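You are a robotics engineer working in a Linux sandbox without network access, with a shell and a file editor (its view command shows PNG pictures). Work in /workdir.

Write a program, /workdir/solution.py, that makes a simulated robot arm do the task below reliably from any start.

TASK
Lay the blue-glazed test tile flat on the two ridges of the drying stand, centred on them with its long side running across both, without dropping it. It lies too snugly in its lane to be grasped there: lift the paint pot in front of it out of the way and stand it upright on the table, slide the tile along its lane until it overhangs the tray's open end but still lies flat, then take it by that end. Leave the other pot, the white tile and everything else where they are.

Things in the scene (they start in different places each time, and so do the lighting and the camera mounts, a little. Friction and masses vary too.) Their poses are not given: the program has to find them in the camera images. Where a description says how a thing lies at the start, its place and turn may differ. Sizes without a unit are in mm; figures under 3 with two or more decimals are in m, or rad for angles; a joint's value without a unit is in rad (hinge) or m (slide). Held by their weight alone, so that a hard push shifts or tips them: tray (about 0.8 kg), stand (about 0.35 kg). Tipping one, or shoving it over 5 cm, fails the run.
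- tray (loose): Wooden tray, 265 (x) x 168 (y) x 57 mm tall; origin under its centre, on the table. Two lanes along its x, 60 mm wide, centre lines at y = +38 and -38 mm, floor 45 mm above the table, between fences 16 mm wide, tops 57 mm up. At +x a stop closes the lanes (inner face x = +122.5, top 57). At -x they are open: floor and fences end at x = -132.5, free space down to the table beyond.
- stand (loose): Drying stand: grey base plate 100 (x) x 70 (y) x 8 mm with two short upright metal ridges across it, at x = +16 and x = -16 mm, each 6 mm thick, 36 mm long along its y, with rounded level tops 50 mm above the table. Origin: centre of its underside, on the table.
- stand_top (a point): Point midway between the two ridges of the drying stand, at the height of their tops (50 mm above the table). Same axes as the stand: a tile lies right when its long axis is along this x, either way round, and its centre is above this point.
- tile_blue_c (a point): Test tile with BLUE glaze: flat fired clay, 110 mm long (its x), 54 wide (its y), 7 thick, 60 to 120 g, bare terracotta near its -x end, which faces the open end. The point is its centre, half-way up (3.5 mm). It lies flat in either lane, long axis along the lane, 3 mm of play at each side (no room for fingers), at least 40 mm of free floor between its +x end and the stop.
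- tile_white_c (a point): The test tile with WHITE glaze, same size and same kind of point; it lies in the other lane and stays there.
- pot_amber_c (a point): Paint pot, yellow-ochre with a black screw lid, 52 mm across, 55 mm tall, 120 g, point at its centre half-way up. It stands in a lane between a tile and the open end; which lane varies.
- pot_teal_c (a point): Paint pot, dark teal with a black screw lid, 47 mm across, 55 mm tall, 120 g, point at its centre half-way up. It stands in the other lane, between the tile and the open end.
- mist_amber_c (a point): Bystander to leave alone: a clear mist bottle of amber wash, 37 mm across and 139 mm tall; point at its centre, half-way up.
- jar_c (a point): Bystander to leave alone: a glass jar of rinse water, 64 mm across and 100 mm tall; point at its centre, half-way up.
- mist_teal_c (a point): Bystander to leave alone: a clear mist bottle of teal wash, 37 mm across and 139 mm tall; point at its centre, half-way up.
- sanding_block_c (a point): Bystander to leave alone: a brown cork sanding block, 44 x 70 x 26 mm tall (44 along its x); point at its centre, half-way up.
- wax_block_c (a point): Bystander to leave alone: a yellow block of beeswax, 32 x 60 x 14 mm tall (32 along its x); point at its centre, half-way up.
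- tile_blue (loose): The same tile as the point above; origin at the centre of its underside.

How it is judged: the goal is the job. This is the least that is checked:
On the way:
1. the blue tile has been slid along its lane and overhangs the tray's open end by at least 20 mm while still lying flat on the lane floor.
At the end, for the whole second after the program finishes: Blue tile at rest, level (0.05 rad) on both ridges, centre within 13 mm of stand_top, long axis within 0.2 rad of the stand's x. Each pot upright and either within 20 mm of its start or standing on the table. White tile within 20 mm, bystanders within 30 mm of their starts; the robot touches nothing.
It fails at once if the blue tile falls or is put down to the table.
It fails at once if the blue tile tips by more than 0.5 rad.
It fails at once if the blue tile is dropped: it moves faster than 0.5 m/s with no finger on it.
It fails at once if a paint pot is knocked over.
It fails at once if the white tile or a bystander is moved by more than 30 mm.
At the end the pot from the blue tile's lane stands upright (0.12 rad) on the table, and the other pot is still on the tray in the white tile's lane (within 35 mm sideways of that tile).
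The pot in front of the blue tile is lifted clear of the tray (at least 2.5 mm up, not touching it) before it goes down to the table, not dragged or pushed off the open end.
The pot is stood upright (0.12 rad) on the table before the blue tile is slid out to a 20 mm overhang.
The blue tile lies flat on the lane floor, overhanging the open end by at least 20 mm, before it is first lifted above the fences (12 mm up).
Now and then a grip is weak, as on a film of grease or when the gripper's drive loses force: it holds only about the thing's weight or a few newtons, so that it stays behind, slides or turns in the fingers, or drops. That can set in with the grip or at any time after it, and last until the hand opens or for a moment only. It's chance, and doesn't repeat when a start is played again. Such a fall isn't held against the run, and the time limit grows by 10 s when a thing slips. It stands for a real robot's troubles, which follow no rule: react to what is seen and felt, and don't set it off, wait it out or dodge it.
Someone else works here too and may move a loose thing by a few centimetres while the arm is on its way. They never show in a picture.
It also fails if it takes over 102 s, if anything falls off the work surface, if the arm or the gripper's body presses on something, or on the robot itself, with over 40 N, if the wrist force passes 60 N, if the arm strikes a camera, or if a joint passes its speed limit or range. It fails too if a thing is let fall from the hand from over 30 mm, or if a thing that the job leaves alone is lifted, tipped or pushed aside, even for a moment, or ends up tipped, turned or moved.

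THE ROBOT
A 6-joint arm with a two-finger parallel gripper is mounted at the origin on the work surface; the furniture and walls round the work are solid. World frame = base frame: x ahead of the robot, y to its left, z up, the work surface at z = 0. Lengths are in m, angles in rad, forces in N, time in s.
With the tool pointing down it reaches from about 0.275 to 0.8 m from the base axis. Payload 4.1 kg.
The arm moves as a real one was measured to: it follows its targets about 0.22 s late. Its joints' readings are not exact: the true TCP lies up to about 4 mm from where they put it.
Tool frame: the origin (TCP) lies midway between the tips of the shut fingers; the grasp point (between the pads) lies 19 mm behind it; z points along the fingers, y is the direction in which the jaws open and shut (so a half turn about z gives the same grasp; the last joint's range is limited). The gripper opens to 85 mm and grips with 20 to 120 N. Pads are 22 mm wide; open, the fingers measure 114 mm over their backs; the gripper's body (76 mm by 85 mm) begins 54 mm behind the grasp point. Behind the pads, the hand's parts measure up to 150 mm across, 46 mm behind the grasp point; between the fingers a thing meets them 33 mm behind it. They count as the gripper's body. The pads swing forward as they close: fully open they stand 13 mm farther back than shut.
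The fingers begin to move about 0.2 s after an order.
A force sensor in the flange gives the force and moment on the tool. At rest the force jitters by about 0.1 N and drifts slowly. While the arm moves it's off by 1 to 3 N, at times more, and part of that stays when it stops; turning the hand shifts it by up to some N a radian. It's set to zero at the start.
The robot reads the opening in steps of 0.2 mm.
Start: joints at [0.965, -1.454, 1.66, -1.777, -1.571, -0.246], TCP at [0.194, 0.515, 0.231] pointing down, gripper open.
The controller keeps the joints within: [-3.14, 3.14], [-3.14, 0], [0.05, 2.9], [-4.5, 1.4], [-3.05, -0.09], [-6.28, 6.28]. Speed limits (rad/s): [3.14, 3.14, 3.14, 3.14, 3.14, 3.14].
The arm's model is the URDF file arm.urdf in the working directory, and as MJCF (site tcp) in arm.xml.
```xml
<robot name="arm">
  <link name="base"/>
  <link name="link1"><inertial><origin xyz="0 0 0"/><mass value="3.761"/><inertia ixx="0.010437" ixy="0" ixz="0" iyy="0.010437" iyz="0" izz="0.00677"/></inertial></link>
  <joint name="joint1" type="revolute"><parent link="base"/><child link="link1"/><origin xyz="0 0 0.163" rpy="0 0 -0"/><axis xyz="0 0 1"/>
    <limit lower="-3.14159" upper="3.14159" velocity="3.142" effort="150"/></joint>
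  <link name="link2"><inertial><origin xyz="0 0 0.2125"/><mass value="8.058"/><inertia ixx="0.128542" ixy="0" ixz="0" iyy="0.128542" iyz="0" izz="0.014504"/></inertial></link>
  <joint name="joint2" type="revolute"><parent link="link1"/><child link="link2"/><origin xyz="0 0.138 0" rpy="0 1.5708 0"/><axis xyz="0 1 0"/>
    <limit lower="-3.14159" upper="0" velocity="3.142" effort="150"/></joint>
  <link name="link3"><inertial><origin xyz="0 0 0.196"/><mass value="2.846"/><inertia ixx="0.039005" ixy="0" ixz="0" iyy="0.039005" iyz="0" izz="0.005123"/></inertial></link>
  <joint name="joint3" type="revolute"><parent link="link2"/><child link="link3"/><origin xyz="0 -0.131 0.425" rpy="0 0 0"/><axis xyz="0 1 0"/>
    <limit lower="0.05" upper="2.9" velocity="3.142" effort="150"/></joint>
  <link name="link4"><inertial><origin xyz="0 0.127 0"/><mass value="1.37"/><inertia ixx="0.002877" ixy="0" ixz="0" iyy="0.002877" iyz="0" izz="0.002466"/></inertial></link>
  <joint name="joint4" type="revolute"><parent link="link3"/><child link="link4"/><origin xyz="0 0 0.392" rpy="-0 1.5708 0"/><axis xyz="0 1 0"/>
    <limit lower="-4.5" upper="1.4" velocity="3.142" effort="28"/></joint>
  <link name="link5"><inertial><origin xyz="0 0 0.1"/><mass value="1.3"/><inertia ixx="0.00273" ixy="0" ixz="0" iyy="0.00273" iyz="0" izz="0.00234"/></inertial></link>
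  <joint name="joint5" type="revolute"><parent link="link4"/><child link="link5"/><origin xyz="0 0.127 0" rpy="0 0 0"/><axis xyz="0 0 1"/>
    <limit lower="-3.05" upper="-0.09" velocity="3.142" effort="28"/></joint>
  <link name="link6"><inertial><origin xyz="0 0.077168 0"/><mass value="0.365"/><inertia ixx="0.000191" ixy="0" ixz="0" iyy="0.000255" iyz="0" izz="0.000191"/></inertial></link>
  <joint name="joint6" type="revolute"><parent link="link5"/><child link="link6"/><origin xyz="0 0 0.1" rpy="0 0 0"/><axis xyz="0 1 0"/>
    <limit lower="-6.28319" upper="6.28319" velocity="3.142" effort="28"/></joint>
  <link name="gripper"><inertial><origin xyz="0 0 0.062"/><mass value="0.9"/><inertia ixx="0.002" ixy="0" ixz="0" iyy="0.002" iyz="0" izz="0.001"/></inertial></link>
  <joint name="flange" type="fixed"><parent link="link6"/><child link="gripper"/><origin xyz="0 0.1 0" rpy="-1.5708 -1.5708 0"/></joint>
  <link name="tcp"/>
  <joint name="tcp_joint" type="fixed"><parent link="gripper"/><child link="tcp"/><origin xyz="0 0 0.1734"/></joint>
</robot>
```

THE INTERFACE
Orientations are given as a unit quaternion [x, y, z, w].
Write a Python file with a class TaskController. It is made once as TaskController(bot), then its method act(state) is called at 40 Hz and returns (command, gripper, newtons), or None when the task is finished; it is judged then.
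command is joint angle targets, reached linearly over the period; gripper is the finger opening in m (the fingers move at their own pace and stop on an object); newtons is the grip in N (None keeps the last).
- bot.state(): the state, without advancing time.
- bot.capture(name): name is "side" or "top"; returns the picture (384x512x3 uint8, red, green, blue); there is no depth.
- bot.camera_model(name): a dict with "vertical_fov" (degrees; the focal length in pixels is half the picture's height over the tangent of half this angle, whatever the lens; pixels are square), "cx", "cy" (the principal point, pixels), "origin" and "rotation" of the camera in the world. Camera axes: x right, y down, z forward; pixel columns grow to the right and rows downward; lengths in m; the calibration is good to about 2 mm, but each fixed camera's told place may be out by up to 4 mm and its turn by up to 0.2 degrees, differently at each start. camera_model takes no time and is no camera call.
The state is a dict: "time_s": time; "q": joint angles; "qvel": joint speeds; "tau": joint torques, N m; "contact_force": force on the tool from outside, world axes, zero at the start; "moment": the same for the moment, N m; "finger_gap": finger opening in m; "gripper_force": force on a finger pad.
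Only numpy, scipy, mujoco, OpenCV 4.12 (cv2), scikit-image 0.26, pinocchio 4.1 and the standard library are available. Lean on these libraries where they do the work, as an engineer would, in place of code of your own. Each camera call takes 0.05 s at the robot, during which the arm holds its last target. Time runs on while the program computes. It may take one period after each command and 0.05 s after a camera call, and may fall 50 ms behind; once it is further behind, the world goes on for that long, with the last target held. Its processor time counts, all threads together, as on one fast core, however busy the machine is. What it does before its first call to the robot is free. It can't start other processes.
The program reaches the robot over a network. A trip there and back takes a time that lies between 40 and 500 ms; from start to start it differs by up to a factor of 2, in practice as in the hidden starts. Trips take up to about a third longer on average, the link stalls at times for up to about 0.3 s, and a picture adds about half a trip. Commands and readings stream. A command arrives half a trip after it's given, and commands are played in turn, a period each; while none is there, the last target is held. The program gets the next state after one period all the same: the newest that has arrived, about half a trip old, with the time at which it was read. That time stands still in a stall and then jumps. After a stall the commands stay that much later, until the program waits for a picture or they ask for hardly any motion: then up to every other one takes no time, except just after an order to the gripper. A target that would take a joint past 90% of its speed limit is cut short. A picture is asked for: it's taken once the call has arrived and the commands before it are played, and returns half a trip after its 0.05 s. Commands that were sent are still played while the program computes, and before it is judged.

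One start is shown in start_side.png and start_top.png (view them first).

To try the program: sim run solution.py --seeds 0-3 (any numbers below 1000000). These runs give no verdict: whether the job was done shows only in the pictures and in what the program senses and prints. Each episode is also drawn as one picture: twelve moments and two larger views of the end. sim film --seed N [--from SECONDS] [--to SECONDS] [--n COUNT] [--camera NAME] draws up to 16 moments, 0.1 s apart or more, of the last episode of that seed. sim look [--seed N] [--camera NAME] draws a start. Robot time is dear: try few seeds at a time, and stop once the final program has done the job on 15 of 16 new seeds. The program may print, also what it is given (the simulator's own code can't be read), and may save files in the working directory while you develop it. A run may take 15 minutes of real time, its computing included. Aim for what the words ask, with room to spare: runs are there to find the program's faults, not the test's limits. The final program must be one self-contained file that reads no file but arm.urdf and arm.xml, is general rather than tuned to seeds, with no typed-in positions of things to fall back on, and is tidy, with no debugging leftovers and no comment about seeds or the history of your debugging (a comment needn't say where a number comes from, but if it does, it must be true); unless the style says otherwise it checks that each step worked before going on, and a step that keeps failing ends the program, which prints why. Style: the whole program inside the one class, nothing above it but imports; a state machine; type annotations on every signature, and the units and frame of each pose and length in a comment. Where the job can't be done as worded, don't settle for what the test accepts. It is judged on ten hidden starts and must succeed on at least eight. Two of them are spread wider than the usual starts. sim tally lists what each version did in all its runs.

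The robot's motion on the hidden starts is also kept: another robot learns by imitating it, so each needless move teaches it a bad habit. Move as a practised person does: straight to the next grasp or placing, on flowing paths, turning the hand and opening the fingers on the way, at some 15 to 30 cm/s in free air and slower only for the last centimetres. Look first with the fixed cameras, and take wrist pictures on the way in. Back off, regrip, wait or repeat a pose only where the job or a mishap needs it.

```bash
cd /workdir; ls -la; cat arm.xml; sim --help; nproc; python -V
```

View /workdir/start_side.png

View /workdir/start_top.png

```text
total 532
drwxr-xr-x  3 agent agent   4096 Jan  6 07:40 .
drwxr-xr-x 23 root  root    4096 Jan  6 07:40 ..
-rw-r--r--  1 agent agent   2853 Jan  1  1970 arm.urdf
-rw-r--r--  1 agent agent   1908 Jan  1  1970 arm.xml
drwxr-xr-x  2 agent agent   4096 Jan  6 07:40 pics
-rw-r--r--  1 agent agent 276118 Jan  1  1970 start_side.png
-rw-r--r--  1 agent agent 244059 Jan  1  1970 start_top.png
<mujoco model="arm">
  <compiler angle="radian" eulerseq="XYZ"/>
  <worldbody>
    <body name="link1" pos="0 0 0.163" euler="0 0 -0">
      <joint name="joint1" axis="0 0 1" range="-3.14159 3.14159" armature="2.92"/>
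      <inertial pos="0 0 0" mass="3.761" fullinertia="0.010437 0.010437 0.00677 0 0 0"/>
      <body name="link2" pos="0 0.138 0" euler="0 1.5708 0">
        <joint name="joint2" axis="0 1 0" range="-3.14159 0" armature="2.92"/>
        <inertial pos="0 0 0.2125" mass="8.058" fullinertia="0.128542 0.128542 0.014504 0 0 0"/>
        <body name="link3" pos="0 -0.131 0.425" euler="0 0 0">
          <joint name="joint3" axis="0 1 0" range="0.05 2.9" armature="2.59"/>
          <inertial pos="0 0 0.196" mass="2.846" fullinertia="0.039005 0.039005 0.005123 0 0 0"/>
          <body name="link4" pos="0 0 0.392" euler="-0 1.5708 0">
            <joint name="joint4" axis="0 1 0" range="-4.5 1.4" armature="0.302"/>
            <inertial pos="0 0.127 0" mass="1.37" fullinertia="0.002877 0.002877 0.002466 0 0 0"/>
            <body name="link5" pos="0 0.127 0" euler="0 0 0">
              <joint name="joint5" axis="0 0 1" range="-3.05 -0.09" armature="0.297"/>
              <inertial pos="0 0 0.1" mass="1.3" fullinertia="0.00273 0.00273 0.00234 0 0 0"/>
              <body name="link6" pos="0 0 0.1" euler="0 0 0">
                <joint name="joint6" axis="0 1 0" range="-6.28319 6.28319" armature="0.292"/>
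                <inertial pos="0 0.077168 0" mass="0.365" fullinertia="0.000191 0.000255 0.000191 0 0 0"/>
                <body name="gripper" pos="0 0.1 0" euler="-1.5708 -1.5708 0">
                  <inertial pos="0 0 0.062" mass="0.9" diaginertia="0.002 0.002 0.001"/>
                  <site name="tcp" pos="0 0 0.1734"/>
                </body>
              </body>
            </body>
          </body>
        </body>
      </body>
    </body>
  </worldbody>
</mujoco>usage: sim [-h] {run,look,film,tally} ...

positional arguments:
  {run,look,film,tally}

options:
  -h, --help            show this help message and exit
4
Python 3.13.15
```

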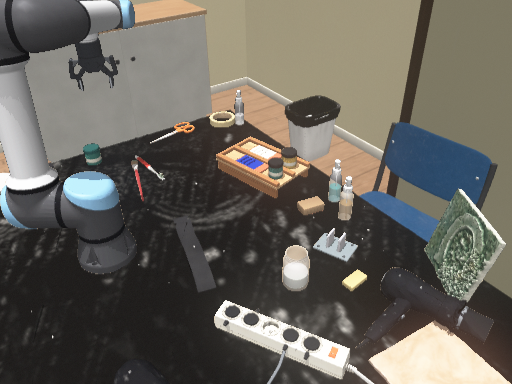

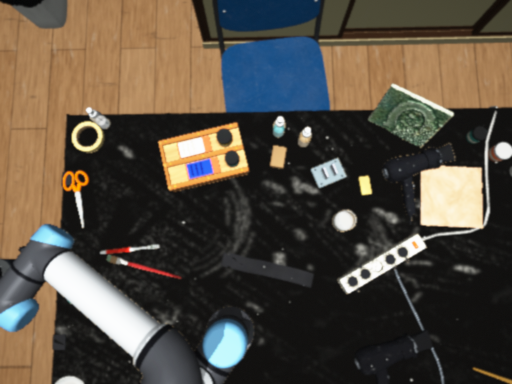

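```bash
cd /workdir; for c in run look film tally; do sim $c --help; done; ls pics; sim tally
cat > probe.py <<'E'
import numpy as np, cv2, pickle, time, os
class TaskController:
    def __init__(s, bot):
        s.bot=bot
        st=bot.state(); print(st)
        d={'st':st}
        for n in ('side','top'):
            d[n]=bot.capture(n); d[n+'_m']=bot.camera_model(n); print(d[n+'_m'], bot.state()['time_s'])
            d[n+'2']=bot.capture(n)
        os.makedirs('data',exist_ok=True)
        pickle.dump(d,open('data/%d.pkl'%(time.time()*1000),'wb'))
        print([a for a in dir(bot) if not a.startswith('_')])
    def act(s, st): return None
E
sim run probe.py --seeds 0-1
```

```text
usage: sim run [-h] [--seeds SEEDS] [--film] program

positional arguments:
  program

options:
  -h, --help     show this help message and exit
  --seeds SEEDS
  --film
usage: sim look [-h] [--seed SEED] [--camera CAMERA]

options:
  -h, --help       show this help message and exit
  --seed SEED
  --camera CAMERA
usage: sim film [-h] [--seed SEED] [--from START] [--to STOP] [--n N]
                [--camera CAMERA]

options:
  -h, --help       show this help message and exit
  --seed SEED
  --from START
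  --to STOP
  --n N
  --camera CAMERA
usage: sim tally [-h] [program]

positional arguments:
  program

options:
  -h, --help  show this help message and exit
no runs yet
seed 0: ran (2.23 s)
  peaks (forces smoothed over 0.04 s; joint_speed as a share of its limit): {'wrist_N': 0.03, 'joint_speed': 0.0}
  printed:
    {'time_s': 0.0, 'q': array([ 0.964896, -1.4535  ,  1.660008, -1.777296, -1.5708  , -0.246108]), 'qvel': array([ 1.19893986e-03, -6.94984073e-04, -2.55793024e-03, -7.66718644e-04,
           -2.08840076e-03, -8.73160868e-05]), 'tau': array([ 2.40748231e-03, -2.78412709e+01, -2.26575911e+01, -2.50848018e+00,
            9.02461994e-03,  1.40498688e-03]), 'contact_force': array([0., 0., 0.]), 'moment': array([-5.00106040e-05, -7.03665176e-04,  4.25654383e-04]), 'gripper_force': 0.0, 'finger_gap': 0.085413}
    {'vertical_fov': 45.48449329283092, 'cx': 253.5158357738882, 'cy': 187.66830995623047, 'origin': array([-0.18053786, -0.97924113,  0.8234282 ]), 'rotation': array([ 0.84388733, -0.27121214,  0.13172049, -0.44378808])} 0.1667
    {'vertical_fov': 48.88564763713146, 'cx': 251.8053448302113, 'cy': 193.3237063365062, 'origin': array([ 0.21802287, -0.06076745,  1.36744825]), 'rotation': array([ 0.70597892, -0.70299723,  0.06150582, -0.06004738])} 0.6333
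    ['MotionError', 'camera_model', 'capture', 'state']
seed 1: ran (2.16 s)
  peaks (forces smoothed over 0.04 s; joint_speed as a share of its limit): {'wrist_N': 0.03, 'joint_speed': 0.0}
  printed:
    {'time_s': 0.0, 'q': array([ 0.964896, -1.4535  ,  1.659996, -1.777296, -1.5708  , -0.246096]), 'qvel': array([-0.00042202,  0.00044768, -0.00221221,  0.00011129,  0.00242222,
            0.00195796]), 'tau': array([ 3.14940815e-03, -2.78457573e+01, -2.26558978e+01, -2.50797209e+00,
            1.28053089e-02,  3.22250228e-03]), 'contact_force': array([0., 0., 0.]), 'moment': array([0.00815588, 0.00543694, 0.00307323]), 'gripper_force': 0.0, 'finger_gap': 0.085413}
    {'vertical_fov': 45.48449329283092, 'cx': 253.5158357738882, 'cy': 187.66830995623047, 'origin': array([-0.16301136, -0.97404162,  0.84639041]), 'rotation': array([ 0.85365218, -0.26538079,  0.12878318, -0.42926203])} 0.15
    {'vertical_fov': 48.88564763713146, 'cx': 251.8053448302113, 'cy': 193.3237063365062, 'origin': array([ 0.22027265, -0.07221301,  1.36455249]), 'rotation': array([-0.69851957,  0.71178271, -0.05440651,  0.04975652])} 0.5917
    ['MotionError', 'camera_model', 'capture', 'state']
2 run
```

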